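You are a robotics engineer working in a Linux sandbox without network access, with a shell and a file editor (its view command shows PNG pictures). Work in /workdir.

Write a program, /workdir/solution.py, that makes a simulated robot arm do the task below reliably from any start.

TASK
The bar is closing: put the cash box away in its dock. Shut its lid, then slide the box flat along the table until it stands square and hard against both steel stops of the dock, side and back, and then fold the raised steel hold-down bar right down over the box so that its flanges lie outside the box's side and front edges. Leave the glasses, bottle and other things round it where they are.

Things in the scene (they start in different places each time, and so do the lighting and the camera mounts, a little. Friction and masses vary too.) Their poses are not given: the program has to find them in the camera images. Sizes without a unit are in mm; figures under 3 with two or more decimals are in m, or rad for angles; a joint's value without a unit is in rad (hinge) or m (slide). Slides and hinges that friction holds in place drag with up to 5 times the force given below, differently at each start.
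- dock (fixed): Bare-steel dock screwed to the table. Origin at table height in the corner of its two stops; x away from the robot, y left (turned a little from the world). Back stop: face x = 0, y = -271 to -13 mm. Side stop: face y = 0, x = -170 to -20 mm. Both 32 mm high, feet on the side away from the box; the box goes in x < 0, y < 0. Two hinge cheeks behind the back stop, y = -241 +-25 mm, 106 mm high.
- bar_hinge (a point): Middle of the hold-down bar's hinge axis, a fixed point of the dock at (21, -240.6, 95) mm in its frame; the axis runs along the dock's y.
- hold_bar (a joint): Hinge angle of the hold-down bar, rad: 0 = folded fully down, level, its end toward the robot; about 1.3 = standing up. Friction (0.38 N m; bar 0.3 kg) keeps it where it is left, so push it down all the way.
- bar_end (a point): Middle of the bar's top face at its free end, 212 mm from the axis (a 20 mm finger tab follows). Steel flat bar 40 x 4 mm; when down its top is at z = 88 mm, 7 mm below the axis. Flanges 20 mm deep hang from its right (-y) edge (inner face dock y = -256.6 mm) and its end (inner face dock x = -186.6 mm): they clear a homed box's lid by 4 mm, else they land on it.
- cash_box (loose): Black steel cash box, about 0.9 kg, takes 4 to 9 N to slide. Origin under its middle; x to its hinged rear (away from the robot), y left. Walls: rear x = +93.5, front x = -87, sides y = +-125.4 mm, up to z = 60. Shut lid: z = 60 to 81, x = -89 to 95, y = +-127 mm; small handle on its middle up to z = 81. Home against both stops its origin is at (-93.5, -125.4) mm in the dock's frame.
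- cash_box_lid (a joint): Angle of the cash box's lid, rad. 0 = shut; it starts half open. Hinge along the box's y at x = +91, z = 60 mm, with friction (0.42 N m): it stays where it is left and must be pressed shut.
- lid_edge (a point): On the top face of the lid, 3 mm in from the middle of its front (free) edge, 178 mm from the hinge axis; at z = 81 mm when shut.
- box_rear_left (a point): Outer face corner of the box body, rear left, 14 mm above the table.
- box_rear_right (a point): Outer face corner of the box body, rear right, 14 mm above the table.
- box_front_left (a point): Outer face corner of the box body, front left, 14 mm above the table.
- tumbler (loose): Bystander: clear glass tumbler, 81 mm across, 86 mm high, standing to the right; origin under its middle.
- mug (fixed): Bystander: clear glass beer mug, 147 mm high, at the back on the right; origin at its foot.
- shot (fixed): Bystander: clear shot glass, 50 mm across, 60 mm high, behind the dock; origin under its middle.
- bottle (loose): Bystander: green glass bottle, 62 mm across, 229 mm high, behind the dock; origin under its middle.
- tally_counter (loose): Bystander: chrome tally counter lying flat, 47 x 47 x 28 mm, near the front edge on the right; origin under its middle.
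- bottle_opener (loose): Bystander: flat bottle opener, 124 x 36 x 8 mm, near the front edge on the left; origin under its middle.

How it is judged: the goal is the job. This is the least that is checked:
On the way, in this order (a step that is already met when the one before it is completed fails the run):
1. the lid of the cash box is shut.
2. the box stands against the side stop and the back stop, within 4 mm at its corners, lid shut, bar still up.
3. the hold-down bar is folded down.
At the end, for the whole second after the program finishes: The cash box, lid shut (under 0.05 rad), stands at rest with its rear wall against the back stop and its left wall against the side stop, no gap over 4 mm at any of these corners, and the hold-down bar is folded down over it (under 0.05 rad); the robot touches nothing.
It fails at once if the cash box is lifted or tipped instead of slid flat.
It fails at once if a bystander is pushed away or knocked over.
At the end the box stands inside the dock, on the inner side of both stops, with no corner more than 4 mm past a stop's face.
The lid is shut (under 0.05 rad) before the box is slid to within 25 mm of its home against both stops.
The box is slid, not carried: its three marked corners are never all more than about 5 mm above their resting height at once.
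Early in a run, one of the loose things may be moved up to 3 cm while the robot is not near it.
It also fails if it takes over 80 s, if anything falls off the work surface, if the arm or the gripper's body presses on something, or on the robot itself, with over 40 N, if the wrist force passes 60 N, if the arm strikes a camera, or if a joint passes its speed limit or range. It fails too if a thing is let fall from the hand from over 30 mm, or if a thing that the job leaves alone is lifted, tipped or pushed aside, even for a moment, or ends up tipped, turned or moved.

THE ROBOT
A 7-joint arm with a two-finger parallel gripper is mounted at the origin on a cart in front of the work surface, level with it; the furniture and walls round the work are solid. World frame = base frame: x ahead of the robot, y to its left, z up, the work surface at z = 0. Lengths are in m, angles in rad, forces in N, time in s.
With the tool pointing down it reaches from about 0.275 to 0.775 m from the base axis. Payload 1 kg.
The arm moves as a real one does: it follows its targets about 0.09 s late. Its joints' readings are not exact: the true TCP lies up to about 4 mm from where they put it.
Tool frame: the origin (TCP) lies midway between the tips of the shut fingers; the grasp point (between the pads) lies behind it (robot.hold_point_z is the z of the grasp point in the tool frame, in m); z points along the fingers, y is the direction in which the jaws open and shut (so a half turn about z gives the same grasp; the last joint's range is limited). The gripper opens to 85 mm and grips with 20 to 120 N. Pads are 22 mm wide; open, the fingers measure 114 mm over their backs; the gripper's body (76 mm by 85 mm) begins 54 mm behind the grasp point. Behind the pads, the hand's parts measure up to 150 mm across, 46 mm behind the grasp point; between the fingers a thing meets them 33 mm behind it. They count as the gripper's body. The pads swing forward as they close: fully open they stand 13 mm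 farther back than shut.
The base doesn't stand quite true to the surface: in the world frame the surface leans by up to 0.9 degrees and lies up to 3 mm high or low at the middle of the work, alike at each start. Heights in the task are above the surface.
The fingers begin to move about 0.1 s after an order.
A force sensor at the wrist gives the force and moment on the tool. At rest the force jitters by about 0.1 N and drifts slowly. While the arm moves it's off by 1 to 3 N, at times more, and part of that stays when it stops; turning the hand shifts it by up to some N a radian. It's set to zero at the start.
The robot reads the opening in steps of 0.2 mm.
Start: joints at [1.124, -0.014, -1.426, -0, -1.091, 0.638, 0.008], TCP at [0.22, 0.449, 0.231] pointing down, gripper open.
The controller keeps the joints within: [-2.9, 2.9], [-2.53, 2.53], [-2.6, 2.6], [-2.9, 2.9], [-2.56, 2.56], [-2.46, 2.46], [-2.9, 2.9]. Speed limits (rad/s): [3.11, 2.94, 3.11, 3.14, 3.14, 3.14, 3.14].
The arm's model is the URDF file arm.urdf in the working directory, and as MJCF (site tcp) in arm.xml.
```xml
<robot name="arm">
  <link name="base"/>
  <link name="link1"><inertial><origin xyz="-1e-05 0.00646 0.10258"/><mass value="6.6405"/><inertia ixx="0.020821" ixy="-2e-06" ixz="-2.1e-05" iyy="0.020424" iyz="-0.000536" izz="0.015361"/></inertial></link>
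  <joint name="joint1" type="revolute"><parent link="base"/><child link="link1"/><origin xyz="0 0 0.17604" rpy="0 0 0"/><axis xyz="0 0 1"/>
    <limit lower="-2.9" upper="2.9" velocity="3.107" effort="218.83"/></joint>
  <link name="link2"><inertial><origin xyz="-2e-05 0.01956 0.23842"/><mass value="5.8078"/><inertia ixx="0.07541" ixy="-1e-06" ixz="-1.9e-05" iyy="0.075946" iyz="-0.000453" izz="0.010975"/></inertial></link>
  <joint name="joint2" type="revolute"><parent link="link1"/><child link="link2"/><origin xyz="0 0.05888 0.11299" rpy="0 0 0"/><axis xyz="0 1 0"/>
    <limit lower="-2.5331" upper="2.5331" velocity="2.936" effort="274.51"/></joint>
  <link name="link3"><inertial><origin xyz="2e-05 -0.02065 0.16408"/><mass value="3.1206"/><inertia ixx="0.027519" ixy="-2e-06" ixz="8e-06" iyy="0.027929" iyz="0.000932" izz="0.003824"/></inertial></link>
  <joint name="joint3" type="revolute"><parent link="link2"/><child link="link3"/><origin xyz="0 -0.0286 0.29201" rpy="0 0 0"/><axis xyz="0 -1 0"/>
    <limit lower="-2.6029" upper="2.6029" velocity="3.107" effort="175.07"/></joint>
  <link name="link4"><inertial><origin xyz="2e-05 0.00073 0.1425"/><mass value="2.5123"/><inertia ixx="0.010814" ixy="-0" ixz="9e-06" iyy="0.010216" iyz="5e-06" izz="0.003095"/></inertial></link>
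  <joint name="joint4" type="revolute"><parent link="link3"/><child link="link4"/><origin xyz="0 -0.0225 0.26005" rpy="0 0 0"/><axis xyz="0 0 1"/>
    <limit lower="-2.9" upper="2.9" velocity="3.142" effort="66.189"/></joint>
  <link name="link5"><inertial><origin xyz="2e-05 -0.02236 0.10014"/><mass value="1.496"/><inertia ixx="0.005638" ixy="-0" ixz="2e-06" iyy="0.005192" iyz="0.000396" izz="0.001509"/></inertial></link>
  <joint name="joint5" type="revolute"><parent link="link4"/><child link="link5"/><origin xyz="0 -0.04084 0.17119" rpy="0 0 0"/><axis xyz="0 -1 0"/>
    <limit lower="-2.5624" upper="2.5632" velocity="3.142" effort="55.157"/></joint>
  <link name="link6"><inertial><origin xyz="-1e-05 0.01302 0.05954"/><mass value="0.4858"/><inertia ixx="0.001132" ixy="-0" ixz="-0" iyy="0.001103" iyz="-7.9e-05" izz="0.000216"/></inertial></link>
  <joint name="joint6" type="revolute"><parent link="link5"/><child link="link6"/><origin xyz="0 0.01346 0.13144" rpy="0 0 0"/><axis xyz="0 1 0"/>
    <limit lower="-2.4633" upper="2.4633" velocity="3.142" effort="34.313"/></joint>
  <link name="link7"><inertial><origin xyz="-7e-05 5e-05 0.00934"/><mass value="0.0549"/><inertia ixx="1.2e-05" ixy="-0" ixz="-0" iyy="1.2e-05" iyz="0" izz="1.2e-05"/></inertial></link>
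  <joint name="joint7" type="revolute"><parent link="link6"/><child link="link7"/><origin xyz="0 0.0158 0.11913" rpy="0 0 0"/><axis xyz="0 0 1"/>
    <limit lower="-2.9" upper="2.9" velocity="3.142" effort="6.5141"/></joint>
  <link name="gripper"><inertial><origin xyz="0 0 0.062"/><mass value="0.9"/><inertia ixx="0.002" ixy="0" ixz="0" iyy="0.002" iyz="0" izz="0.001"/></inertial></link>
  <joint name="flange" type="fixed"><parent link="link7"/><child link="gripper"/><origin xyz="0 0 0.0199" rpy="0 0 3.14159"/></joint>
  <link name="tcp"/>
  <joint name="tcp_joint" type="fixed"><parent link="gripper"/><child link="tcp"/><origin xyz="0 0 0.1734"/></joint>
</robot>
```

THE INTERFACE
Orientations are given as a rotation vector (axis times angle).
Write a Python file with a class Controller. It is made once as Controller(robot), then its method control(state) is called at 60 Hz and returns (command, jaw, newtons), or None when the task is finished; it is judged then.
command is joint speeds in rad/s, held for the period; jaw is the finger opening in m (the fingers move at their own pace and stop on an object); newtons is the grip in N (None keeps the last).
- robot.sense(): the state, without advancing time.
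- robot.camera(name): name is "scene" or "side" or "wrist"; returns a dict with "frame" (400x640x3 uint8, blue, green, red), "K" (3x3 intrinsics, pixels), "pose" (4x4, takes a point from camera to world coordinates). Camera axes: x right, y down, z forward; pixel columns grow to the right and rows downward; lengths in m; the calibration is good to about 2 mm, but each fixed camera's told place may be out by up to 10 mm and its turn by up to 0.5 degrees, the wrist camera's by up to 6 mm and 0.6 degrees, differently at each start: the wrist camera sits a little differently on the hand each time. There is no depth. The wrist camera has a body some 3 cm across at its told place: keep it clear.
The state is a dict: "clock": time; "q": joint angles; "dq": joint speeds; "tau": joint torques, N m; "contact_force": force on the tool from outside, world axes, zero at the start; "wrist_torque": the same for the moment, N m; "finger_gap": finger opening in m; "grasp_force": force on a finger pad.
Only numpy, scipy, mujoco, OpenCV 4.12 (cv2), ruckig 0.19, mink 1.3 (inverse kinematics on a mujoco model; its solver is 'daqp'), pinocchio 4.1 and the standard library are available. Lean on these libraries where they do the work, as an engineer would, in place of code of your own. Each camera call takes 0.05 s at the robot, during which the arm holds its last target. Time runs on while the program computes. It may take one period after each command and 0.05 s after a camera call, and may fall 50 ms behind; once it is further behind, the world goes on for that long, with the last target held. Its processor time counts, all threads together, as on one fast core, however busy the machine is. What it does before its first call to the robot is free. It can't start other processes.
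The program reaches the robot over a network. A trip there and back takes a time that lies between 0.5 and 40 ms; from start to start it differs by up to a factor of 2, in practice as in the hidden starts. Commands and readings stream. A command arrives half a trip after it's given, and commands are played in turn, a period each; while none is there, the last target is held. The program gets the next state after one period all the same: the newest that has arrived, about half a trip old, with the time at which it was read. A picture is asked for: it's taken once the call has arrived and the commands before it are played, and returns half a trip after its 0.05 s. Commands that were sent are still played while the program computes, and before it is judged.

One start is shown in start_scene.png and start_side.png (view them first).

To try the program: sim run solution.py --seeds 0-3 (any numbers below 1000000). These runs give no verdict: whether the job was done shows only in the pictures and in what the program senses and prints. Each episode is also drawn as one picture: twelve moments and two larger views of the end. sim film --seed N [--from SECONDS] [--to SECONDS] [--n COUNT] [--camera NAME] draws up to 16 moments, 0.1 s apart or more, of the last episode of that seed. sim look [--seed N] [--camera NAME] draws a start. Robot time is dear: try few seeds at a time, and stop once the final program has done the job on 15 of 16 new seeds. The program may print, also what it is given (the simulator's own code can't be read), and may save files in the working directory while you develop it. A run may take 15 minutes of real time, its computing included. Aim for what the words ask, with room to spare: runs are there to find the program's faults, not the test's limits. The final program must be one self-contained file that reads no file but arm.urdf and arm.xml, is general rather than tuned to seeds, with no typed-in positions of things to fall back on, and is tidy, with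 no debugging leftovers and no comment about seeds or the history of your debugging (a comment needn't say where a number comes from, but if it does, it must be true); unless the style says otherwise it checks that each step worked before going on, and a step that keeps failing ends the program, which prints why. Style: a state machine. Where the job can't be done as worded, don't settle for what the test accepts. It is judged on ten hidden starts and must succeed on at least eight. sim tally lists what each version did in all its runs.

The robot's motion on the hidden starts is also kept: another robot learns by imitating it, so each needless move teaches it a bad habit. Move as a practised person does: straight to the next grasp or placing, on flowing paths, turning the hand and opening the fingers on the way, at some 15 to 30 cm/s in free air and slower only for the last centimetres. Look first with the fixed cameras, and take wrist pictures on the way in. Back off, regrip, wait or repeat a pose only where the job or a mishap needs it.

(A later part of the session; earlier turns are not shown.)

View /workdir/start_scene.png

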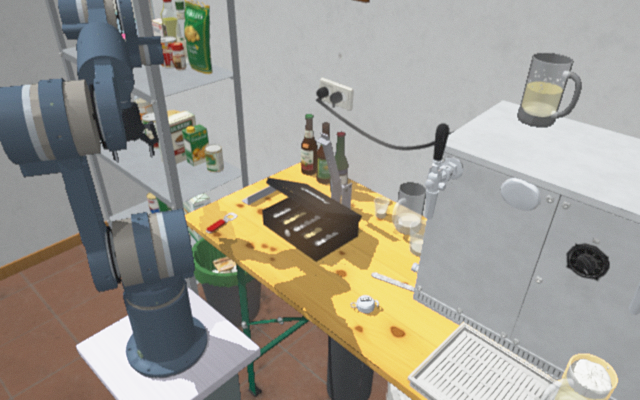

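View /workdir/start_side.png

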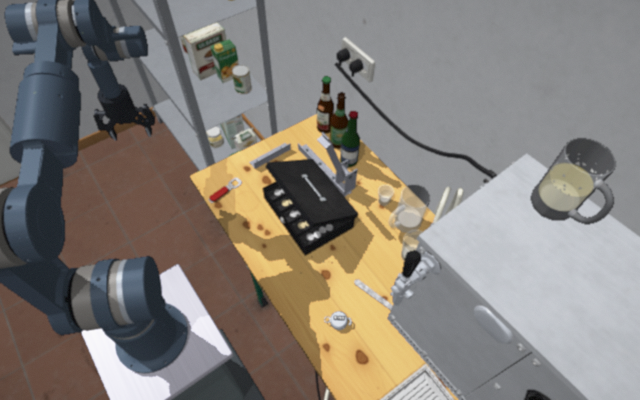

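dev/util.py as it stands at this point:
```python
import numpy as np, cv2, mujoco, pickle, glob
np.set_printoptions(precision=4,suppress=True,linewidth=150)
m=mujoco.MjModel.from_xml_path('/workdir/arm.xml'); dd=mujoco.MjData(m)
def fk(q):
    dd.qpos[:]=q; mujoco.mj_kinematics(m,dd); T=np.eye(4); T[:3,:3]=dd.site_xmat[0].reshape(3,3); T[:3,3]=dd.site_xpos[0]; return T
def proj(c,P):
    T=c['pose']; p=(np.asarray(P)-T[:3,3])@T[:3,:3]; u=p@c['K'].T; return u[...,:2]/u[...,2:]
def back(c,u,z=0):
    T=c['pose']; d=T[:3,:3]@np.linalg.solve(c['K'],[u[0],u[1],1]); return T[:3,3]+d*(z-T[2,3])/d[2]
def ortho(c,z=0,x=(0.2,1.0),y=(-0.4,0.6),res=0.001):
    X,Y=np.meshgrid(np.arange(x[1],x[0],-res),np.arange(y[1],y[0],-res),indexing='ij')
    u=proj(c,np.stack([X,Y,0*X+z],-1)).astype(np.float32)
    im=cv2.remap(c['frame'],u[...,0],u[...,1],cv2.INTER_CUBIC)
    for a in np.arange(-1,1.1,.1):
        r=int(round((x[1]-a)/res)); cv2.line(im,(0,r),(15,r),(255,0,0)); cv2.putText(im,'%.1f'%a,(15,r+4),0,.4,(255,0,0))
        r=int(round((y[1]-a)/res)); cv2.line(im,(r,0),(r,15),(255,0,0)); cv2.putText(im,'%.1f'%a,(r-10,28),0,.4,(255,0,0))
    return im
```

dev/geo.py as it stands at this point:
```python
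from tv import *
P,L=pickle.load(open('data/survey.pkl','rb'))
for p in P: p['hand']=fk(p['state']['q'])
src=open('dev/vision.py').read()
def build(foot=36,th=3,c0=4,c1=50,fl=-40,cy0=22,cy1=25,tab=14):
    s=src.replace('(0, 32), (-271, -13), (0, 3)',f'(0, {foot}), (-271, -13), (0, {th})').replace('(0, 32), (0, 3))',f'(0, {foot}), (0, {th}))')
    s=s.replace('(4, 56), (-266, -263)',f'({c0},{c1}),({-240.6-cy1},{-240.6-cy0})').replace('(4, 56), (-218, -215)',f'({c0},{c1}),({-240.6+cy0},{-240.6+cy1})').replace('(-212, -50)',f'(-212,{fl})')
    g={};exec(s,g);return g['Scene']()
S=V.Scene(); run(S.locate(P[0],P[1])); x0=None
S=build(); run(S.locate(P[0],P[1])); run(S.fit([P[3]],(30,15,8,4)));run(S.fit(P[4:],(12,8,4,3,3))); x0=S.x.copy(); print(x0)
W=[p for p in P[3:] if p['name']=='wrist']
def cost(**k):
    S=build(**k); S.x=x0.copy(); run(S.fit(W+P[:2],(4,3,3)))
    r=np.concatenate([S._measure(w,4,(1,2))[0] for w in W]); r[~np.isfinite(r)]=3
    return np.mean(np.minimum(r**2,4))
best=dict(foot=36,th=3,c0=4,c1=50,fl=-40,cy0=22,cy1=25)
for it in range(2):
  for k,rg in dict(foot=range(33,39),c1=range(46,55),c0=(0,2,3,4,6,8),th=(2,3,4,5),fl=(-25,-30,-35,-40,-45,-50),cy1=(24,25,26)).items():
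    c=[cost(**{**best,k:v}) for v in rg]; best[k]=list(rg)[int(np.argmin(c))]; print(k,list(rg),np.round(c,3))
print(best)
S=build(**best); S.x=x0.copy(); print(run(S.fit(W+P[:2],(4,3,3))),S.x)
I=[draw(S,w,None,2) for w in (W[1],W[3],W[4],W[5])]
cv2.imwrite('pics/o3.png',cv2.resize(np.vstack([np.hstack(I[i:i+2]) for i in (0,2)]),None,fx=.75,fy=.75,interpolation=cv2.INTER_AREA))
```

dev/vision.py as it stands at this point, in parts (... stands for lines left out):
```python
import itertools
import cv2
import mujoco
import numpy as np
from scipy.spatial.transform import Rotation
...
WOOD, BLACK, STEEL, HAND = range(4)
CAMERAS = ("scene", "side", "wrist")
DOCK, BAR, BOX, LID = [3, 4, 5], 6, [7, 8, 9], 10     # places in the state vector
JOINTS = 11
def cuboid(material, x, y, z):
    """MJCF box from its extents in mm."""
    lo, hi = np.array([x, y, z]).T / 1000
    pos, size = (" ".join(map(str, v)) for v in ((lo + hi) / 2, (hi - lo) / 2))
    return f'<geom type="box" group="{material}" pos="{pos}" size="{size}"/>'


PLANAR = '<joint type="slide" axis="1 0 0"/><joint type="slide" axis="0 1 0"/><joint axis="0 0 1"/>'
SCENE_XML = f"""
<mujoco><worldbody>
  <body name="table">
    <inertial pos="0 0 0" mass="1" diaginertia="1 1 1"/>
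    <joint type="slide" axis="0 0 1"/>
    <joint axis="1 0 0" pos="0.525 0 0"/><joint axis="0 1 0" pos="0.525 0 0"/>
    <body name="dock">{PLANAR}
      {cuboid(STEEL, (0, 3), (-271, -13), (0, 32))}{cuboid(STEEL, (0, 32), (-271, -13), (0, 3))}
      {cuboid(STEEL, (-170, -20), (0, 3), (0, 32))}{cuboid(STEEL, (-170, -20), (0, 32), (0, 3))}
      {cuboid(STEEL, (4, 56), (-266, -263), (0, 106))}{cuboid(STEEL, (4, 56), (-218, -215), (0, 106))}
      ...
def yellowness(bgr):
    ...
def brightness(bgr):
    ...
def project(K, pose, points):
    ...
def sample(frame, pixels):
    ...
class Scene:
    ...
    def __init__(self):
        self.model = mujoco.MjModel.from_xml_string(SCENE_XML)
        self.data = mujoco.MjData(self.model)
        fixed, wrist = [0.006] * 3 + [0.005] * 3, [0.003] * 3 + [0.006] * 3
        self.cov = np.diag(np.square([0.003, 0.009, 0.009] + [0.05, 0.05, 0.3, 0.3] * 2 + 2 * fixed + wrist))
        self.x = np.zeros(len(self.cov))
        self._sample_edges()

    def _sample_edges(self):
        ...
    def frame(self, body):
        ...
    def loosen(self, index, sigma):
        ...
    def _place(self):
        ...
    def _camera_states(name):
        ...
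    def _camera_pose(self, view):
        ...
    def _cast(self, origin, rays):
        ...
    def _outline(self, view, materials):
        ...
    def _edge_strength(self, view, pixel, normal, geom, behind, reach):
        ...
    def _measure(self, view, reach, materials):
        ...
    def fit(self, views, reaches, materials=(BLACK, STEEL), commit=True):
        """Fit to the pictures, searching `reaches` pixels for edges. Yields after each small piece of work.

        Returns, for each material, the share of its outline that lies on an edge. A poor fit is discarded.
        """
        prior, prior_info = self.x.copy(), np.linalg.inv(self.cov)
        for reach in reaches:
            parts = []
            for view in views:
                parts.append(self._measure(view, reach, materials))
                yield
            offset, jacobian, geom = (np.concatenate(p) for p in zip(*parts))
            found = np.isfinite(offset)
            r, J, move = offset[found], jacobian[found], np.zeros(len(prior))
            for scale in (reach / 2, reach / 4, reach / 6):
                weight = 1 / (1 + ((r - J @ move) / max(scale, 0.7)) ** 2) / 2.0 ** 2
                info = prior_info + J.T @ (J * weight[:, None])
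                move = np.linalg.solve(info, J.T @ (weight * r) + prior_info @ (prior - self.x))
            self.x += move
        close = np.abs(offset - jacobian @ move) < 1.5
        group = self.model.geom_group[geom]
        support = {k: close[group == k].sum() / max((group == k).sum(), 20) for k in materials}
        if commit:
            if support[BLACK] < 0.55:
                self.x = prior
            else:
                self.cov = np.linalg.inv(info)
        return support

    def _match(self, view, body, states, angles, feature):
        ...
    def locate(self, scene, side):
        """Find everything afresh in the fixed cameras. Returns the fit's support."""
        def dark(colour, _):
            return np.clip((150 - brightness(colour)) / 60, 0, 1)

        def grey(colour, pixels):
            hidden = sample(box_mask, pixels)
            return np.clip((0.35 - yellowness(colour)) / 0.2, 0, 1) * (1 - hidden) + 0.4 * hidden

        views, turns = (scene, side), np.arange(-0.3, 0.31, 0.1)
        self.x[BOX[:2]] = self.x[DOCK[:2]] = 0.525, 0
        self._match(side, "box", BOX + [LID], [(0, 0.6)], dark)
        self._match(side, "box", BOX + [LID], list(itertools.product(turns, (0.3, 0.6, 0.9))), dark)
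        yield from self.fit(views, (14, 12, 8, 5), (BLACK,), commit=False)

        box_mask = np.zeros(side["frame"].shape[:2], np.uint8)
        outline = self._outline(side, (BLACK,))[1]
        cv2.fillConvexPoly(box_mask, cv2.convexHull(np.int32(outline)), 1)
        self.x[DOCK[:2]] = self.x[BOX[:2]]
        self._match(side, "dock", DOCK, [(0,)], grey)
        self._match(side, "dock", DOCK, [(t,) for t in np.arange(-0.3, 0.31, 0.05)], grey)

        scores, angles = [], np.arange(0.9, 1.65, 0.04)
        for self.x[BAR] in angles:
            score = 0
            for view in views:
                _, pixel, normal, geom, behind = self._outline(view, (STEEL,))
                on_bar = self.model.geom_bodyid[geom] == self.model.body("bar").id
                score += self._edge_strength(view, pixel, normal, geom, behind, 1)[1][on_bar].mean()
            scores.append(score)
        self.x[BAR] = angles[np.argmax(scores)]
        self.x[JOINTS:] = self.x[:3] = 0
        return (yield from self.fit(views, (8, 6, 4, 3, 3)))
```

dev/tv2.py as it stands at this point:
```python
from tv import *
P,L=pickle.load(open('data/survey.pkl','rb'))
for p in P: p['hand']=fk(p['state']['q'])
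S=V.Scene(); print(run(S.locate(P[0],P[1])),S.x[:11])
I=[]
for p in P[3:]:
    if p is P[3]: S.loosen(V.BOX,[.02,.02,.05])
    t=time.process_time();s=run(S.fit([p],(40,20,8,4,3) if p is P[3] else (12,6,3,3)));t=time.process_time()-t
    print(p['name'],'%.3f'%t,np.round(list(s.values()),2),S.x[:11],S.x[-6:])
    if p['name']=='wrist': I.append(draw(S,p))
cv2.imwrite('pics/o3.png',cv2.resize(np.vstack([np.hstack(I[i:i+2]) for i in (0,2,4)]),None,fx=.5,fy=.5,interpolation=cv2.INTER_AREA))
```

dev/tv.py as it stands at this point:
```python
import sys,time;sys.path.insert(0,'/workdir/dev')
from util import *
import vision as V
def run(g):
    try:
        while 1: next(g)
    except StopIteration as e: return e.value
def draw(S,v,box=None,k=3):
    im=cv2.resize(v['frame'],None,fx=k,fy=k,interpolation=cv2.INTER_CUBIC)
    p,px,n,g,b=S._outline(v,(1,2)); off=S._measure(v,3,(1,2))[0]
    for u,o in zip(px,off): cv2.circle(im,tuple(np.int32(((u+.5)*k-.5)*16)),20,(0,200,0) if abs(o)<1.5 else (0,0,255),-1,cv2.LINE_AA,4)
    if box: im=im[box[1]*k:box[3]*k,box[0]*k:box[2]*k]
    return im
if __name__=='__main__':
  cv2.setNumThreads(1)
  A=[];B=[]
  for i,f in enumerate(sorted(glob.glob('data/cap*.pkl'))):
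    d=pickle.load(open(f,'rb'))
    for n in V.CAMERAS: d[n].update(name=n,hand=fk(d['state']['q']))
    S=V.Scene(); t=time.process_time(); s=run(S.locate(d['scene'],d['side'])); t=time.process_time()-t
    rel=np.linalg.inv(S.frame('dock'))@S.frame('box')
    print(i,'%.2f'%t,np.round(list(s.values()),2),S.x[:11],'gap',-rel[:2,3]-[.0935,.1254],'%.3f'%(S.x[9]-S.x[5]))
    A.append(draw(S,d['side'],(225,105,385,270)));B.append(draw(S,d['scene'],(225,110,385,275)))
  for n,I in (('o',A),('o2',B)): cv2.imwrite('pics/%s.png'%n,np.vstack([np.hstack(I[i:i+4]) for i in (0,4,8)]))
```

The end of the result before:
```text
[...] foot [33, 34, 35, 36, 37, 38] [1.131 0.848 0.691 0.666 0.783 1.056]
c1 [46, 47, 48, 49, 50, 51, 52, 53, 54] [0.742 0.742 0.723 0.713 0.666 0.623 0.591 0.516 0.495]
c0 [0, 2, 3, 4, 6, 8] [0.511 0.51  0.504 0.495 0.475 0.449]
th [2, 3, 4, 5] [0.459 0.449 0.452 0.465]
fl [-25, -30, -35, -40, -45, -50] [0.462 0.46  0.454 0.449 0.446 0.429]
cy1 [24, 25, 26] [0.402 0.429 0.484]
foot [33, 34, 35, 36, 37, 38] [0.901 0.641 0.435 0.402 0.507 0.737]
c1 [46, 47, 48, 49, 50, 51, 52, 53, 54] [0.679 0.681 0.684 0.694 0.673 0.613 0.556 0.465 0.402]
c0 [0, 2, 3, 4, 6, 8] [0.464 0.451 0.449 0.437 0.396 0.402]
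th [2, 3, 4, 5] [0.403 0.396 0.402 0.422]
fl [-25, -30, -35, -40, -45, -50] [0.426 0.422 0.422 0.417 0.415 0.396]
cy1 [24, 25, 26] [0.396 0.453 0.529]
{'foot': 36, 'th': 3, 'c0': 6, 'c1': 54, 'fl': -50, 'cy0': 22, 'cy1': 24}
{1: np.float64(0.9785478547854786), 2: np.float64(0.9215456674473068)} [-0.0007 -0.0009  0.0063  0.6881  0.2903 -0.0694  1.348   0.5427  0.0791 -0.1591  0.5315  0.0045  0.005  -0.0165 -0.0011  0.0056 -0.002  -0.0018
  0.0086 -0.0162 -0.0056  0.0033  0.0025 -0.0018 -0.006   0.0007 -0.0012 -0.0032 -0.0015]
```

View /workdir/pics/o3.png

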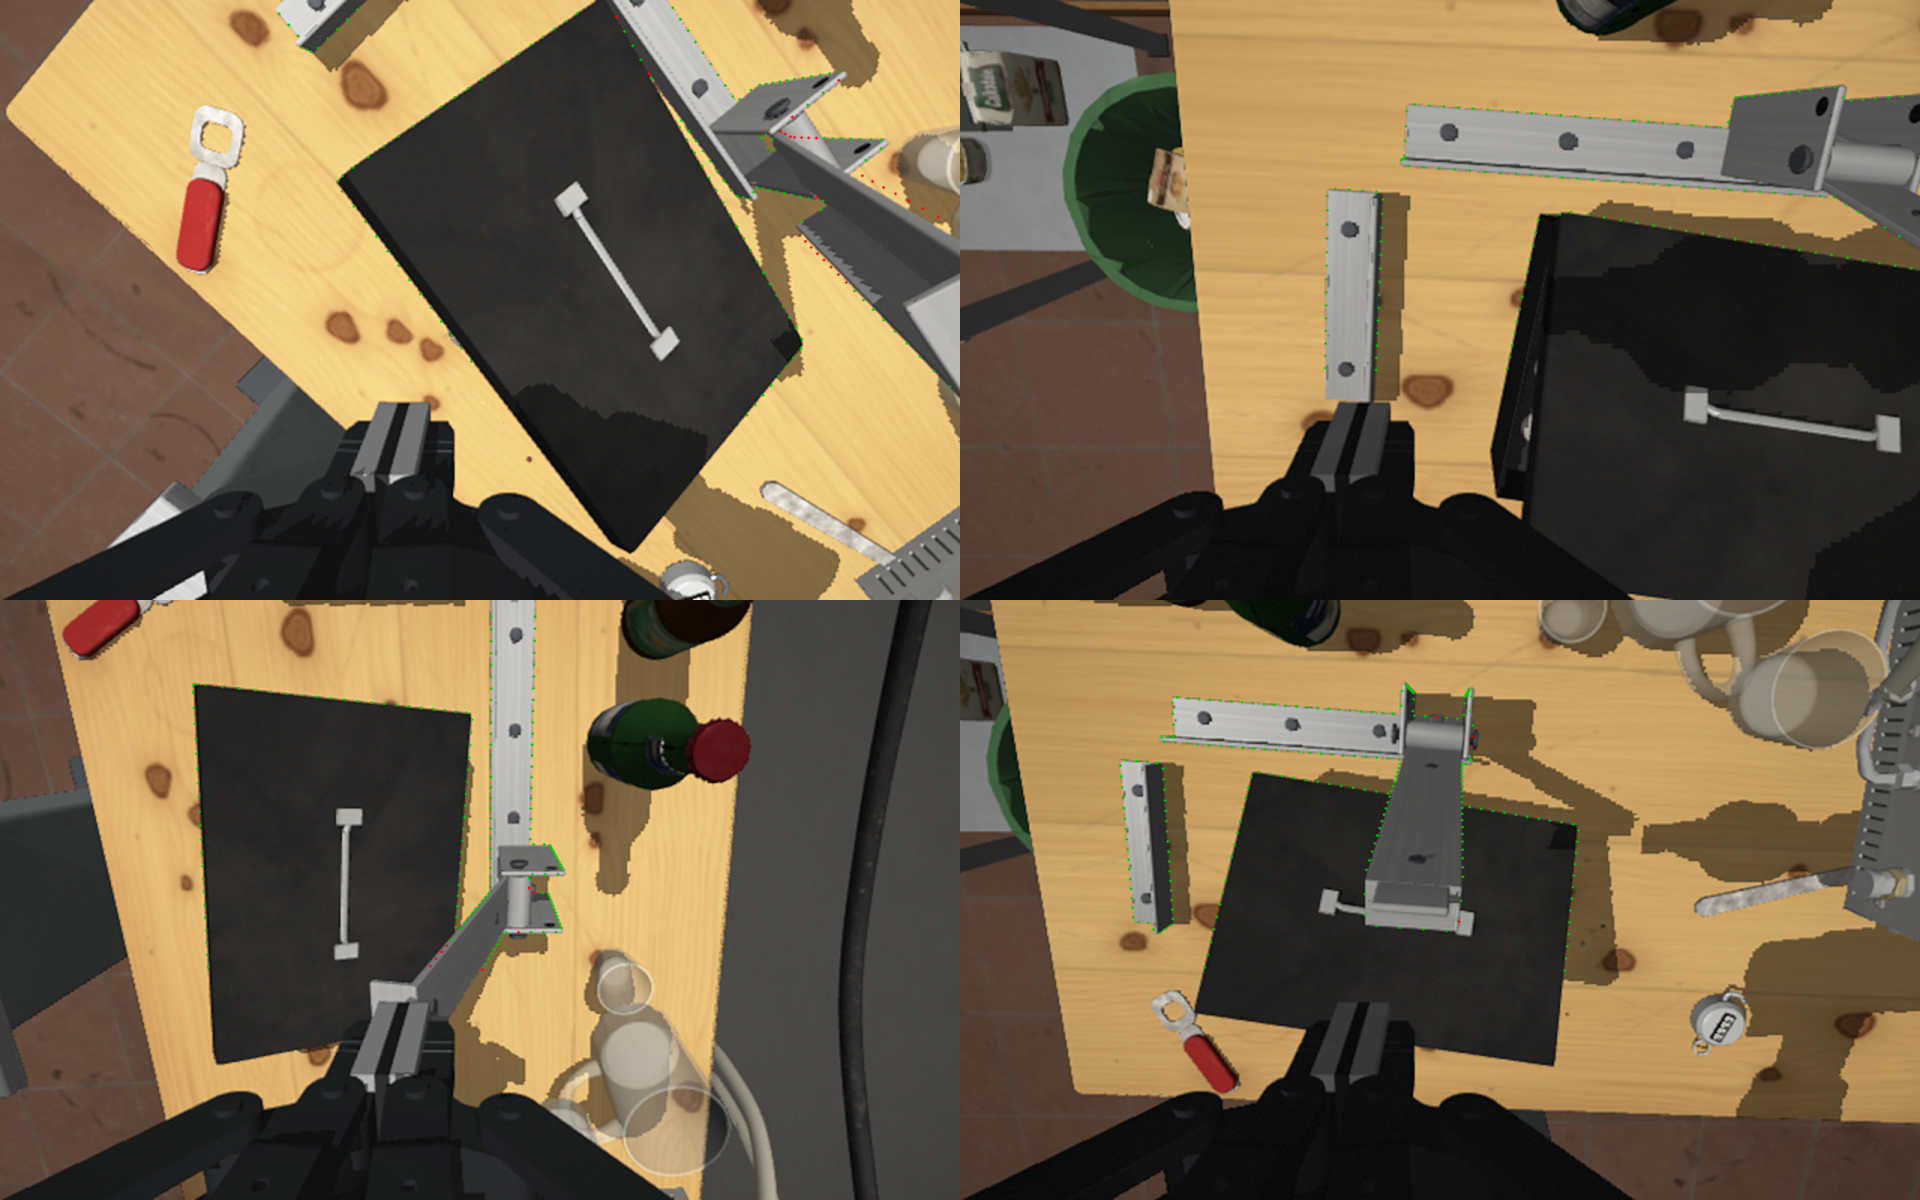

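```bash
cd /workdir; python - <<'E'
s=open('dev/vision.py').read()
s=s.replace('(0, 32), (-271, -13), (0, 3)','(0, 35.5), (-271, -13), (0, 3)').replace('(0, 32), (0, 3))','(0, 35.5), (0, 3))')
s=s.replace('(4, 56), (-266, -263)','(6, 54), (-265, -262)').replace('(4, 56), (-218, -215)','(6, 54), (-219, -216)')
open('dev/vision.py','w').write(s)
E
cat > dev/knot.py <<'E'
from tv import *
def knot(c,g=(0.48,-0.12),w=0.035):
    res=.001; X,Y=np.meshgrid(np.arange(g[0]-w,g[0]+w,res),np.arange(g[1]-w,g[1]+w,res),indexing='ij')
    u=proj(c,np.stack([X,Y,0*X],-1)).astype(np.float32)
    if u.min()<0 or u[...,0].max()>639 or u[...,1].max()>399: return np.array([np.nan]*2)
    im=cv2.remap(c['frame'],u,None,cv2.INTER_CUBIC).astype(np.float32)
    f=(im[...,2]-im[...,1])/(im[...,2]+20); f=cv2.GaussianBlur(f,(0,0),6); i=np.unravel_index(f.argmax(),f.shape); return np.array([X[i],Y[i]])
P,L=pickle.load(open('data/survey.pkl','rb'))
for g in [(0.48,-0.12),(0.49,0.345)]:
  R=[]
  for f in sorted(glob.glob('data/cap*.pkl')):
    d=pickle.load(open(f,'rb')); R.append(np.r_[knot(d['scene'],g),knot(d['side'],g)])
  print(np.array(R)); print('median',np.median(R,0))
  for p in P: print(p['name'],knot(p,g))
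E
python dev/knot.py; python dev/tv.py
```

```text
[[ 0.486 -0.122  0.474 -0.122]
 [ 0.489 -0.122  0.482 -0.132]
 [ 0.482 -0.124  0.487 -0.129]
 [ 0.481 -0.116  0.493 -0.115]
 [ 0.482 -0.124  0.481 -0.121]
 [ 0.477 -0.12   0.477 -0.127]
 [ 0.493 -0.112  0.492 -0.117]
 [ 0.478 -0.124  0.48  -0.118]
 [ 0.486 -0.113  0.475 -0.116]
 [ 0.496 -0.127  0.481 -0.138]
 [ 0.496 -0.116  0.48  -0.112]
 [ 0.47  -0.129  0.49  -0.12 ]
 [ 0.485 -0.129  0.477 -0.119]
 [ 0.486 -0.122  0.476 -0.124]]
median [ 0.4855 -0.122   0.4805 -0.1205]
scene [ 0.481 -0.116]
side [ 0.493 -0.115]
wrist [nan nan]
wrist [ 0.445 -0.129]
scene [ 0.481 -0.114]
side [ 0.493 -0.114]
wrist [ 0.515 -0.155]
wrist [nan nan]
wrist [nan nan]
scene [ 0.481 -0.116]
side [ 0.493 -0.115]
wrist [ 0.484 -0.141]
wrist [ 0.476 -0.137]
[[0.505 0.355 0.489 0.347]
 [0.504 0.351 0.498 0.336]
 [0.493 0.344 0.502 0.338]
 [0.498 0.362 0.507 0.359]
 [0.492 0.343 0.495 0.352]
 [0.488 0.35  0.49  0.343]
 [0.505 0.362 0.508 0.354]
 [0.494 0.346 0.492 0.352]
 [0.503 0.365 0.487 0.354]
 [0.508 0.342 0.496 0.331]
 [0.515 0.364 0.494 0.363]
 [0.481 0.338 0.502 0.354]
 [0.499 0.338 0.488 0.351]
 [0.501 0.349 0.49  0.347]]
median [0.5    0.3495 0.4945 0.3515]
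scene [0.498 0.362]
side [0.507 0.359]
wrist [nan nan]
wrist [nan nan]
scene [0.498 0.362]
side [0.507 0.359]
wrist [nan nan]
wrist [0.494 0.339]
wrist [0.501 0.346]
scene [0.498 0.362]
side [0.507 0.359]
wrist [nan nan]
wrist [0.495 0.338]
0 0.31 [0.97 0.8 ] [-0.0014  0.0029  0.0073  0.6974  0.2983 -0.0814  1.4101  0.5553  0.1091 -0.0356  0.6174] gap [0.0328 0.0747] 0.046
1 0.30 [0.95 0.8 ] [-0.0023  0.0009  0.0078  0.7047  0.3519  0.0765  1.23    0.5876  0.0864  0.052   0.6131] gap [0.0435 0.1304] -0.025
2 0.36 [0.96 0.76] [-0.0021 -0.0036  0.0054  0.6953  0.2981  0.007   1.2537  0.5598  0.0405 -0.0552  0.6723] gap [0.0438 0.1312] -0.062
3 0.38 [0.97 0.87] [-0.0017  0.0041  0.006   0.7     0.3155 -0.0556  1.3363  0.5547  0.1015 -0.1501  0.5346] gap [0.0397 0.0963] -0.095
4 0.30 [0.94 0.81] [-0.0017 -0.0002  0.0078  0.7071  0.3478 -0.0275  1.4036  0.5581  0.0897 -0.1233  0.461 ] gap [0.0483 0.1367] -0.096
5 0.36 [0.95 0.86] [-0.0018  0.0014  0.0073  0.7014  0.3201 -0.0606  1.3319  0.5537  0.0667 -0.1274  0.7184] gap [0.0386 0.1364] -0.067
6 0.39 [0.98 0.85] [-0.0011  0.0012  0.0035  0.7091  0.3147 -0.0205  1.2439  0.5769  0.0834 -0.0508  0.6597] gap [0.034  0.1086] -0.030
7 0.38 [0.92 0.74] [-0.0014 -0.0018  0.007   0.6974  0.3522 -0.0356  1.3085  0.5537  0.1519  0.0223  0.6914] gap [0.0431 0.0799] 0.058
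8 0.37 [0.92 0.72] [-0.0012  0.002   0.005   0.7008  0.311   0.0422  1.3142  0.5813  0.1038  0.1292  0.4617] gap [0.0347 0.0765] 0.087
9 0.34 [0.99 0.84] [-0.0013 -0.0041  0.0076  0.7039  0.3468  0.0511  1.3009  0.5862  0.0802  0.0209  0.4806] gap [0.0376 0.1349] -0.030
10 0.36 [0.95 0.8 ] [-0.0005  0.0037  0.0052  0.7098  0.3039 -0.0557  1.3979  0.5609  0.0241  0.0119  0.5819] gap [0.0395 0.1623] 0.068
11 0.34 [0.92 0.87] [-0.0011 -0.0018  0.0056  0.689   0.3191 -0.0628  1.3294  0.5366  0.1293 -0.1422  0.7409] gap [0.0467 0.0736] -0.079
12 0.34 [0.96 0.88] [-0.0022 -0.0011  0.0059  0.6941  0.3576 -0.0385  1.3745  0.5451  0.0854 -0.1252  0.7179] gap [0.0449 0.1523] -0.087
13 0.37 [0.94 0.81] [-0.0011 -0.0026  0.0077  0.7052  0.345  -0.0393  1.4134  0.5586  0.1534 -0.1354  0.7291] gap [0.0454 0.0718] -0.096
```

```bash
cd /workdir; python - <<'E'
v=open('dev/vision.py').read()
v=v[v.index('# -----'):]
v=v.replace('''Yields after each small piece of work.

''','''

''').replace('for edges. \n','for edges.\n').replace('''            parts = []
            for view in views:
                parts.append(self._measure(view, reach, materials))
                yield
''','''            parts = [self._measure(view, reach, materials) for view in views]
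''').replace('yield from self.fit(views, (14','self.fit(views, (14').replace('return (yield from self.fit(views, (8, 6, 4, 3, 3)))','return self.fit(views, (8, 6, 4, 3, 3))')
v=v.replace('[0.006] * 3 + [0.005] * 3, [0.003] * 3 + [0.006] * 3','[0.008] * 3 + [0.007] * 3, [0.003] * 3 + [0.005] * 3')
head='''"""Put the cash box away: shut its lid, slide it into the corner of its dock, fold the hold-down bar over it.

Shut fingertips press the lid and the bar down along their arcs. The open fingers straddle the box's front
right corner and push it to the back stop, then along that to the side stop, under force control.
"""
import itertools
import os

import cv2
import mink
import mujoco
import numpy as np
from scipy.interpolate import BSpline
from scipy.spatial.transform import Rotation

'''
ctl='''

# ---------------------------------------------------------------------------- arm
DT = 1 / 60
FREE_SPEED, CREEP_SPEED, ACCELERATION = 0.27, 0.015, 0.7
YAW_RADIUS = 0.12           # a turn of the hand counts as travel at this radius


def apply(pose, point):
    return pose[:3, :3] @ point + pose[:3, 3]


def heading(pose):
    return np.arctan2(pose[1, 0], pose[0, 0])


def place(pose, x, y, z, yaw):
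    """Hand pose (x, y, z, yaw) in the world, from one given in the frame `pose`."""
    return np.r_[apply(pose, (x, y, z)), heading(pose) + yaw]


def spline(points, count=80):
    """Smooth curve from the first point to the last, drawn toward those between."""
    degree = min(3, len(points) - 1)
    knots = np.r_[[0] * degree, np.linspace(0, 1, len(points) - degree + 1), [1] * degree]
    return BSpline(knots, np.array(points), degree)(np.linspace(0, 1, count))


class Arm:
    """Moves the downward-pointing hand by its target (x, y, z, yaw), and reads its pose and force."""

    def __init__(self):
        model = mujoco.MjModel.from_xml_path("arm.xml")
        self.commanded, self.measured = mink.Configuration(model), mink.Configuration(model)
        self.tool = mink.FrameTask("tcp", "site", position_cost=1.0, orientation_cost=0.5)
        self.posture = mink.PostureTask(model, cost=1e-3)
        self.limits = [mink.ConfigurationLimit(model),
                       mink.VelocityLimit(model, {model.joint(j).name: 2.2 for j in range(model.njnt)})]
        self.target, self.velocity = None, np.zeros(4)
        self.raw_force, self.slow_force, self.bias = np.zeros((3, 3))

    def read(self, state):
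        self.measured.update(state["q"])
        self.pose = self.measured.get_transform_frame_to_world("tcp", "site").as_matrix()
        self.raw_force = self.raw_force + 0.5 * (state["contact_force"] - self.raw_force)
        self.slow_force = self.slow_force + 0.1 * (state["contact_force"] - self.slow_force)
        self.force = self.raw_force - self.bias
        if self.target is None:
            self.commanded.update(state["q"])
            self.posture.set_target(state["q"])
            self.target = np.r_[self.pose[:3, 3], heading(self.pose)]

    def tare(self):
        self.bias = self.slow_force

    def command(self):
        """Joint speeds that take the arm to the target in one period."""
        turn = mink.SO3.from_rpy_radians(np.pi, 0, self.target[3])
        self.tool.set_target(mink.SE3.from_rotation_and_translation(turn, self.target[:3]))
        speeds = mink.solve_ik(self.commanded, [self.tool, self.posture], DT, "daqp", 1e-4, limits=self.limits)
        self.commanded.integrate_inplace(speeds, DT)
        return speeds

    def step(self, velocity):
        self.velocity = np.array(velocity, float)
        self.target = self.target + self.velocity * DT

    def wait(self, seconds):
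        self.step(np.zeros(4))
        for _ in range(round(seconds / DT)):
            yield

    def curve(self, *points):
        """Smooth path that carries on from the present motion."""
        lead = [self.target + 0.1 * self.velocity] if self.velocity.any() else []
        return spline([self.target, *lead, *points])

    def follow(self, path, cap=FREE_SPEED, end_speed=0.0, until=None):
        """Travel a path within the speed cap(s). Returns True if `until` stopped it early."""
        scaled = path * (1, 1, 1, YAW_RADIUS)
        length = np.r_[0, np.cumsum(np.linalg.norm(np.diff(scaled, axis=0), axis=1))]
        s = np.linspace(0, length[-1], int(length[-1] / 0.001) + 3)

        def at(distance, values):
            return np.stack([np.interp(distance, length, column) for column in values.T], -1)

        bend = np.linalg.norm(at(s + 0.004, scaled) - 2 * at(s, scaled) + at(s - 0.004, scaled), axis=1) / 0.004 ** 2
        bend[(s < 0.004) | (s > s[-1] - 0.004)] = 0
        limit = np.minimum(np.interp(s, length, np.broadcast_to(cap, len(path))), np.sqrt(ACCELERATION / (bend + 1e-6)))
        limit[-1] = end_speed
        limit = np.sqrt(np.minimum.accumulate((limit ** 2 + 2 * ACCELERATION * s)[::-1])[::-1] - 2 * ACCELERATION * s + 1e-9)
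        speed, done = np.linalg.norm(self.velocity * (1, 1, 1, YAW_RADIUS)), 0.0
        while done < s[-1]:
            if until is not None and until():
                return True
            speed = max(min(speed + ACCELERATION * DT, np.interp(done + speed * DT / 2, s, limit)), 0.008)
            done += speed * DT
            self.step((at(done, path) - self.target) / DT)
            yield
        if end_speed == 0:
            self.velocity = np.zeros(4)
        return False


# ---------------------------------------------------------------------------- task
OPEN, SHUT, GRIP_FORCE = 0.085, 0.0, 60.0
PAD_HALF_WIDTH = 0.011
LID_TOP, LID_THICKNESS, LID_HINGE = 0.081, 0.021, (0.091, 0.060)
LID_CORNER = (-0.089, -0.127)               # front right, in the box's frame
HOME = np.array([-0.0935, -0.1254])         # the box's origin in the dock's frame
BAR_HINGE, BAR_DROP, BAR_LENGTH = (0.021, -0.2406, 0.095), 0.007, 0.232
PUSH_YAW, PUSH_HEIGHT = np.radians(50), 0.040
# TCP in the box's frame when the leading edges of the open pads touch its front and its right side
PUSH_POINT = np.array([LID_CORNER[0] + OPEN / 2 * np.sin(PUSH_YAW) - PAD_HALF_WIDTH * np.cos(PUSH_YAW),
                       LID_CORNER[1] + OPEN / 2 * np.cos(PUSH_YAW) - PAD_HALF_WIDTH * np.sin(PUSH_YAW)])
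TRIES = 3


def swing(hinge, radius, rise, angle):
    """(x, z) of a point `radius` along and `rise` above a flap that is hinged at `hinge` and opened by `angle`."""
    return (hinge[0] - radius * np.cos(angle) + rise * np.sin(angle),
            hinge[1] + radius * np.sin(angle) + rise * np.cos(angle))


class Controller:
    """State machine. Each state is a generator that yields once a period and returns the next state."""

    def __init__(self, robot):
        cv2.setNumThreads(1)
        self.robot, self.arm, self.scene = robot, Arm(), Scene()
        self.jaw, self.failures = OPEN, {}
        self.machine = self.run()

    def control(self, state):
        self.state = state
        self.arm.read(state)
        try:
            next(self.machine)
        except StopIteration:
            return None
        return self.arm.command(), self.jaw, GRIP_FORCE

    def run(self):
        state = self.survey
        while state is not None:
            self.report(state.__name__)
            state = yield from state()

    def report(self, text):
        print(f"{self.state['clock']:5.1f} s  {text}")

    def picture(self, name):
        view = dict(self.robot.camera(name), name=name, hand=self.arm.pose)
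        if name == "wrist":
            view["hand"] = view["pose"] @ self.wrist_to_hand
            self.scene.loosen(self.scene._camera_states(name), [0.0007] * 3 + [0.001] * 3)
        return view

    def survey(self):
        self.wrist_to_hand = np.linalg.inv(self.robot.camera("wrist")["pose"]) @ self.arm.pose
        support = self.scene.locate(self.picture("scene"), self.picture("side"))
        yield
        return self.reach_lid

    def lid_path(self):
        """From just above the open lid to below the shut one. The tips creep toward the hinge on the way down,
        so that their friction cancels the lid's push on the box toward the robot."""
        box, opening = self.scene.frame("box"), self.scene.x[LID]
        beside_bar = apply(np.linalg.inv(box) @ self.scene.frame("dock"), (-0.12, BAR_HINGE[1] + 0.10, 0))[1]
        y = np.clip(beside_bar, 0, 0.10)
        points = []
        for angle in np.linspace(opening + 0.12, -0.12, 50):
            x, z = swing(LID_HINGE, 0.138 + 0.03 * max(angle, 0), LID_THICKNESS, angle)
            points.append(place(box, x + 0.013, y, z, PUSH_YAW))
        return np.array(points)

    def reach_lid(self):
        self.jaw = SHUT
        top = self.lid_path()[0]
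        lookout = top + (-0.045, 0.03, 0.055, 0)
        yield from self.arm.follow(self.arm.curve(lookout + (-0.07, 0.07, 0, 0), lookout), end_speed=0.12)
        self.scene.loosen(BOX + [LID], (0.02, 0.02, 0.05, 0.01))
        self.scene.fit([self.picture("wrist")], (50, 30, 15, 8, 4, 3))
        return self.shut_lid

    def press_down(self, lead_in, arc, floor):
        """Swing a flap down until it stops. Returns how far above `floor` the tips came to rest."""
        arm, drag = self.arm, 0.0
        arm.tare()

        def stopped():
            nonlocal drag
            if arm.pose[2, 3] > floor + 0.015:
                drag += 0.1 * (arm.force[2] - drag)
                return np.linalg.norm(arm.force) > 35
            return arm.force[2] > 1.15 * max(drag, 0) + 7

        cap = np.r_[np.full(len(lead_in) - 1, FREE_SPEED), np.where(arc[:, 2] > floor + 0.008, 0.13, CREEP_SPEED)]
        yield from arm.follow(np.vstack([lead_in[:-1], arc]), cap, until=stopped)
        yield from arm.wait(0.1)
        return arm.pose[2, 3] - floor

    def shut_lid(self):
        arc = self.lid_path()
        lead_in = self.arm.curve(arc[0] + 5 * (arc[0] - arc[1]), arc[0])
        floor = apply(self.scene.frame("box"), (-0.04, 0.05, LID_TOP))[2]
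        height = yield from self.press_down(lead_in, arc, floor)
        self.report(f"lid height {height:.4f}")
        self.scene.x[LID] = 0
        self.scene.loosen(BOX + [LID], (0.01, 0.01, 0.05, 0.2))
        self.scene.fit([self.picture("side"), self.picture("wrist")], (20, 10, 5, 3))
        return self.reach_corner

    def push_pose(self, clearance=0.0, z=PUSH_HEIGHT):
        return place(self.scene.frame("box"), *(PUSH_POINT - clearance), z, PUSH_YAW)

    def reach_corner(self):
        arm = self.arm
        lifted, above = arm.target + (0, 0, 0.03, 0), self.push_pose(0.02, LID_TOP + 0.025)
        self.jaw = OPEN
        path = arm.curve(lifted, (lifted + above) / 2, above, self.push_pose(0.02, 0.07), self.push_pose(0.02),
                         self.push_pose(0.008))
        yield from arm.follow(path, end_speed=0.05)
        return self.slide_home

    def slide_home(self):
        arm, dock = self.arm, self.scene.frame("dock")
        arm.tare()

        def homed(short_x=0.0, short_y=0.0):
            return place(dock, *(HOME + PUSH_POINT - (short_x, short_y)), PUSH_HEIGHT, PUSH_YAW)

        path = arm.curve(self.push_pose(), self.push_pose(-0.005), homed(0.010, 0.035))
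        yield from arm.follow(path, 0.07, end_speed=0.04, until=lambda: np.linalg.norm(arm.force) > 22)
        for goal, secs in (((7, 22), 5), ((18, 8), 0.8)):
          for _ in range(int(secs * 60)):
            push = -(arm.force @ dock[:3, :3])[:2]
            gap = ((homed() - arm.target)[:3] @ dock[:3, :3])[:2]
            free = np.array([CREEP_SPEED, np.clip(2.5 * (gap[1] - 0.008), CREEP_SPEED, 0.05)])
            v = np.clip(np.array([0.002, 0.002]) * (np.array(goal) - push), -0.01, free)
            arm.step(np.r_[dock[:3, :2] @ v, 0])
            yield
            if secs == 5 and push[1] > 20 and gap[1] < 0.012:
                break
        self.report(f"gap {gap}")
        yield from arm.wait(0.1)
        self.scene.x[BOX] = *apply(dock, np.r_[HOME, 0])[:2], self.scene.x[DOCK[2]]
        self.scene.loosen(BOX, (0.02, 0.02, 0.1))
        self.scene.fit([self.picture("side"), self.picture("scene")], (6, 4, 3))
        return self.fold_bar

    def fold_bar(self):
        arm, dock, opening = self.arm, self.scene.frame("dock"), self.scene.x[BAR]
        hinge = BAR_HINGE[::2]
        arc = []
        for angle in np.linspace(opening + 0.04, -0.08, 70):
            x, z = swing(hinge, 0.195, -BAR_DROP, angle)
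            arc.append(place(dock, x + PAD_HALF_WIDTH, BAR_HINGE[1], z, 0))
        arc = np.array(arc)
        tip_x, tip_z = swing(hinge, BAR_LENGTH, -BAR_DROP, opening)
        front = HOME[0] + PUSH_POINT[0] - 0.04

        def over(x, z, yaw):
            return place(dock, x, BAR_HINGE[1], z, yaw)

        back = np.r_[dock[:3, :2] @ (-0.015, -0.015), 0]
        path = arm.curve(arm.target + back, arm.target + back + (0, 0, 0.03, 0), over(front, 0.14, PUSH_YAW),
                         over(front, 0.24, PUSH_YAW), over(tip_x - 0.08, tip_z + 0.035, 0.3),
                         over(tip_x, tip_z + 0.035, 0))
        rise = path[:, 2] > 0.13
        yield from arm.follow(path[~rise], end_speed=FREE_SPEED)
        self.jaw = SHUT
        yield from arm.follow(np.vstack([arm.target, path[rise]]), end_speed=0.15)
        lead_in = arm.curve(over(tip_x + 0.05, tip_z + 0.025, 0), over(tip_x + 0.05, tip_z - 0.025, 0), arc[0])
        floor = apply(dock, (-0.165, BAR_HINGE[1], BAR_HINGE[2] - BAR_DROP))[2]
        height = yield from self.press_down(lead_in, arc, floor)
        self.report(f"bar height {height:.4f}")
        yield from arm.follow(arm.curve(arm.target + (0, 0, 0.05, 0)))
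        yield from arm.wait(0.1)
        self.scene.x[BAR] = 0
        self.scene.loosen([BAR], 0.2)
        self.scene.fit([self.picture("side"), self.picture("wrist")], (10, 5, 3))
'''
open('solution.py','w').write(head+v+ctl)
E
cat > dev/tail.py <<'E'


# ---- development trace
import pickle, time
_Base = Controller
class Controller(_Base):
    def __init__(s, robot):
        super().__init__(robot); s.L=[]; s.V=[]; s.N=[]; s.tag=None; s.cur=''
        fit=s.scene.fit
        def f(views,reaches,*a,**k):
            x0=s.scene.x.copy(); c0=s.scene.cov.copy(); t=time.process_time(); r=fit(views,reaches,*a,**k); t=time.process_time()-t
            S=s.scene; rel=np.linalg.inv(S.frame('dock'))@S.frame('box')
            s.V.append(dict(views=views,x0=x0,c0=c0,x=S.x.copy(),t=s.state['clock'],reaches=reaches))
            if k.get('commit',True): print('      fit',[v['name'] for v in views],'%dms'%(t*1e3),np.round(list(r.values()),2),'dock',np.round(S.x[3:7],4),'box',np.round(S.x[7:11],4),'gap',np.round(1e3*(HOME-rel[:2,3]),1),'%.3f'%heading(rel))
            return r
        s.scene.fit=f
    def report(s,t):
        s.N.append((s.state['clock'],t)); super().report(t)
    def control(s,st):
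        t=time.process_time(); r=super().control(st); t=time.process_time()-t
        s.L.append((st['clock'],s.arm.target.copy(),s.arm.pose.copy(),st['contact_force'].copy(),s.arm.force.copy(),st['finger_gap'],t,st['q'].copy(),st['wrist_torque'].copy()))
        if r is None:
            name='data/run_%d.pkl'%time.time_ns(); print('      log',name); pickle.dump((s.L,s.V,s.N),open(name,'wb'))
        return r
E
cat > dev/go.sh <<'E'
cd /workdir; cat solution.py dev/tail.py > dev/traced.py; sim run dev/traced.py --seeds $1
E
cat > dev/dry.py <<'E'
# kinematic dry run on saved frames (no physics): catches coding errors and checks the path
import sys;sys.path.insert(0,'/workdir');sys.path.insert(0,'/workdir/dev')
from util import *
import solution as so
d=pickle.load(open(sorted(glob.glob('data/cap*.pkl'))[int(sys.argv[1])],'rb'))
q=d['state']['q'].copy(); mount=np.linalg.inv(fk(q))@d['wrist']['pose']
class R:
    def camera(s,n):
        if n=='wrist': return dict(d[n],pose=fk(q)@mount,frame=d[n]['frame']*0)
        return d[n] if t==0 else dict(d[n],frame=d[n]['frame']*0)
c=so.Controller(R()); t=0; L=[]
while t<60:
    r=c.control(dict(clock=t,q=q.copy(),contact_force=np.zeros(3),finger_gap=0))
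    if r is None: break
    q+=r[0]/60; t+=1/60; L.append(np.r_[t,c.arm.target,np.abs(r[0]).max(),np.linalg.norm(c.arm.velocity[:3])])
print(np.array(L)[::12])
E
python dev/dry.py 3; python -c "import matplotlib; print('mpl')"
```

```text
  0.0 s  survey
  0.0 s  reach_lid
  1.7 s  shut_lid
  4.7 s  lid height -0.0166
  4.7 s  reach_corner
  6.4 s  slide_home
 13.3 s  gap [-0.0718 -0.0632]
 13.4 s  fold_bar
 20.0 s  bar height -0.0156
[[ 0.0167  0.2195  0.4489  0.2307  1.116   0.0839  0.    ]
 [ 0.2167  0.2316  0.4401  0.2305  1.0952  0.2742  0.1381]
 [ 0.4167  0.2658  0.415   0.23    1.0372  0.5391  0.2665]
 [ 0.6167  0.3086  0.3832  0.2293  0.9671  0.5423  0.2669]
 [ 0.8167  0.3512  0.351   0.2287  0.9009  0.5344  0.2672]
 [ 1.0167  0.3936  0.3183  0.2281  0.8397  0.5172  0.2677]
 [ 1.2167  0.4355  0.2849  0.2277  0.7857  0.4935  0.2683]
 [ 1.4167  0.4767  0.2504  0.2273  0.7432  0.4679  0.2692]
 [ 1.6167  0.5104  0.2198  0.2271  0.7237  0.2791  0.1675]
 [ 1.8167  0.5285  0.2057  0.2184  0.7229  0.2588  0.169 ]
 [ 2.0167  0.5547  0.1896  0.1901  0.723   0.2653  0.1788]
 [ 2.2167  0.5612  0.1839  0.1716  0.723   0.218   0.0773]
 [ 2.4167  0.5492  0.1858  0.1504  0.723   0.3274  0.13  ]
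 [ 2.6167  0.5403  0.1872  0.1261  0.723   0.2613  0.13  ]
 [ 2.8167  0.5358  0.188   0.1005  0.723   0.1838  0.13  ]
 [ 3.0167  0.5353  0.1881  0.0874  0.723   0.0193  0.015 ]
 [ 3.2167  0.5354  0.1881  0.0844  0.723   0.0188  0.015 ]
 [ 3.4167  0.5355  0.1881  0.0814  0.723   0.0192  0.015 ]
 [ 3.6167  0.5352  0.1882  0.0784  0.723   0.0214  0.015 ]
 [ 3.8167  0.5348  0.1882  0.0754  0.723   0.021   0.015 ]
 [ 4.0167  0.5345  0.1883  0.0724  0.723   0.0202  0.015 ]
 [ 4.2167  0.5343  0.1883  0.0694  0.723   0.0198  0.015 ]
 [ 4.4167  0.5341  0.1884  0.0664  0.723   0.0193  0.015 ]
 [ 4.6167  0.534   0.1884  0.064   0.723   0.0103  0.008 ]
 [ 4.8167  0.5339  0.1882  0.0668  0.723   0.0693  0.0583]
 [ 5.0167  0.5286  0.1748  0.0852  0.723   0.3409  0.165 ]
 [ 5.2167  0.5121  0.1325  0.0963  0.723   0.4881  0.27  ]
 [ 5.4167  0.4925  0.0824  0.0998  0.723   0.4593  0.27  ]
 [ 5.6167  0.4728  0.0321  0.1013  0.723   0.5095  0.2692]
 [ 5.8167  0.459  -0.0031  0.0948  0.723   0.2356  0.1329]
 [ 6.0167  0.4552 -0.0123  0.0715  0.723   0.222   0.1793]
 [ 6.2167  0.4592 -0.0091  0.0433  0.723   0.237   0.0957]
 [ 6.4167  0.4715 -0.      0.0389  0.723   0.1673  0.07  ]
 [ 6.6167  0.4822  0.0088  0.039   0.7269  0.1388  0.0694]
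 [ 6.8167  0.4911  0.0194  0.039   0.745   0.133   0.069 ]
 [ 7.0167  0.4996  0.0303  0.039   0.765   0.1356  0.0689]
 [ 7.2167  0.5081  0.0412  0.039   0.7855  0.1395  0.0689]
 [ 7.4167  0.5165  0.0521  0.039   0.8065  0.1436  0.0689]
 [ 7.6167  0.5218  0.0609  0.0391  0.8165  0.0777  0.0462]
 [ 7.8167  0.5251  0.0693  0.0391  0.8165  0.0661  0.0409]
 [ 8.0167  0.5282  0.0751  0.0391  0.8165  0.0574  0.027 ]
 [ 8.2167  0.5312  0.0785  0.0391  0.8165  0.0529  0.0205]
 [ 8.4167  0.5342  0.0813  0.0391  0.8165  0.0533  0.0205]
 [ 8.6167  0.5371  0.0841  0.0391  0.8165  0.0537  0.0205]
 [ 8.8167  0.5401  0.087   0.0391  0.8165  0.0541  0.0205]
 [ 9.0167  0.5431  0.0898  0.0391  0.8165  0.0545  0.0205]
 [ 9.2167  0.546   0.0927  0.0391  0.8165  0.0549  0.0205]
 [ 9.4167  0.549   0.0955  0.0391  0.8165  0.0553  0.0205]
 [ 9.6167  0.552   0.0983  0.0391  0.8165  0.0557  0.0205]
 [ 9.8167  0.5549  0.1012  0.0391  0.8165  0.056   0.0205]
 [10.0167  0.5579  0.104   0.0391  0.8165  0.0564  0.0205]
 [10.2167  0.5608  0.1068  0.0391  0.8165  0.0568  0.0205]
 [10.4167  0.5638  0.1097  0.0391  0.8165  0.0572  0.0205]
 [10.6167  0.5668  0.1125  0.0391  0.8165  0.0576  0.0205]
 [10.8167  0.5697  0.1154  0.0391  0.8165  0.0581  0.0205]
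 [11.0167  0.5727  0.1182  0.0391  0.8165  0.0585  0.0205]
 [11.2167  0.5757  0.121   0.0391  0.8165  0.0589  0.0205]
 [11.4167  0.5786  0.1239  0.0391  0.8165  0.0593  0.0205]
 [11.6167  0.5816  0.1267  0.0391  0.8165  0.0597  0.0205]
 [11.8167  0.5846  0.1296  0.039   0.8165  0.0601  0.0205]
 [12.0167  0.5875  0.1324  0.039   0.8165  0.0606  0.0205]
 [12.2167  0.5905  0.1352  0.039   0.8165  0.061   0.0205]
 [12.4167  0.5935  0.1381  0.039   0.8165  0.0615  0.0205]
 [12.6167  0.5965  0.1409  0.039   0.8165  0.0652  0.0212]
 [12.8167  0.5997  0.1437  0.039   0.8165  0.0657  0.0212]
 [13.0167  0.6028  0.1466  0.039   0.8165  0.0662  0.0212]
 [13.2167  0.606   0.1494  0.039   0.8165  0.0667  0.0212]
 [13.4167  0.6078  0.151   0.039   0.8165  0.0016  0.    ]
 [13.6167  0.5986  0.1429  0.0416  0.8165  0.3366  0.1214]
 [13.8167  0.58    0.1308  0.0676  0.8165  0.5917  0.2351]
 [14.0167  0.5446  0.1128  0.1032  0.8165  0.7269  0.27  ]
 [14.2167  0.514   0.0972  0.1368  0.8165  0.4558  0.1992]
 [14.4167  0.4979  0.0883  0.1781  0.8093  0.3007  0.2336]
 [14.6167  0.5034  0.0855  0.2266  0.7404  0.6716  0.2614]
 [14.8167  0.5235  0.0841  0.2733  0.5939  0.803   0.2497]
 [15.0167  0.5514  0.0823  0.3115  0.4124  0.8457  0.2194]
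 [15.2167  0.5842  0.0804  0.3365  0.2329  0.8169  0.199 ]
 [15.4167  0.6203  0.0783  0.3496  0.0661  0.7797  0.1986]
 [15.6167  0.6516  0.0765  0.3525 -0.0579  0.1352  0.042 ]
 [15.8167  0.674   0.0753  0.3446 -0.0621  0.5301  0.1839]
 [16.0167  0.6955  0.0742  0.3191 -0.0573  0.2455  0.16  ]
 [16.2167  0.6899  0.0746  0.2917 -0.0562  0.6533  0.1363]
 [16.4167  0.6661  0.076   0.2803 -0.0561  0.5796  0.13  ]
 [16.6167  0.6417  0.0774  0.2713 -0.0561  0.5438  0.13  ]
 [16.8167  0.6188  0.0788  0.2592 -0.0561  0.5111  0.13  ]
 [17.0167  0.5976  0.08    0.2441 -0.0561  0.4786  0.13  ]
 [17.2167  0.5787  0.0812  0.2264 -0.0561  0.4439  0.13  ]
 [17.4167  0.5623  0.0822  0.2063 -0.0561  0.4043  0.13  ]
 [17.6167  0.5487  0.083   0.1842 -0.0561  0.3612  0.13  ]
 [17.8167  0.5381  0.0837  0.1604 -0.0561  0.3122  0.13  ]
 [18.0167  0.5308  0.0843  0.1355 -0.0561  0.254   0.13  ]
 [18.2167  0.5269  0.0846  0.1098 -0.0561  0.1921  0.13  ]
 [18.4167  0.5262  0.0847  0.0924 -0.0561  0.0414  0.0264]
 [18.6167  0.5262  0.0847  0.0892 -0.0561  0.0256  0.015 ]
 [18.8167  0.5263  0.0847  0.0862 -0.0561  0.0242  0.015 ]
 [19.0167  0.5264  0.0847  0.0832 -0.0561  0.023   0.015 ]
 [19.2167  0.5266  0.0847  0.0803 -0.0561  0.0222  0.015 ]
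 [19.4167  0.5268  0.0847  0.0773 -0.0561  0.0211  0.015 ]
 [19.6167  0.5271  0.0847  0.0743 -0.0561  0.0208  0.015 ]
 [19.8167  0.5273  0.0847  0.0718 -0.0561  0.012   0.008 ]
 [20.0167  0.5274  0.0847  0.0735 -0.0561  0.0533  0.0467]
 [20.2167  0.5274  0.0847  0.098  -0.0561  0.2332  0.1867]
 [20.4167  0.5274  0.0847  0.1203 -0.0561  0.0626  0.0467]]
Traceback (most recent call last):
  File "<string>", line 1, in <module>
    import matplotlib; print('mpl')
    ^^^^^^^^^^^^^^^^^
ModuleNotFoundError: No module named 'matplotlib'
```

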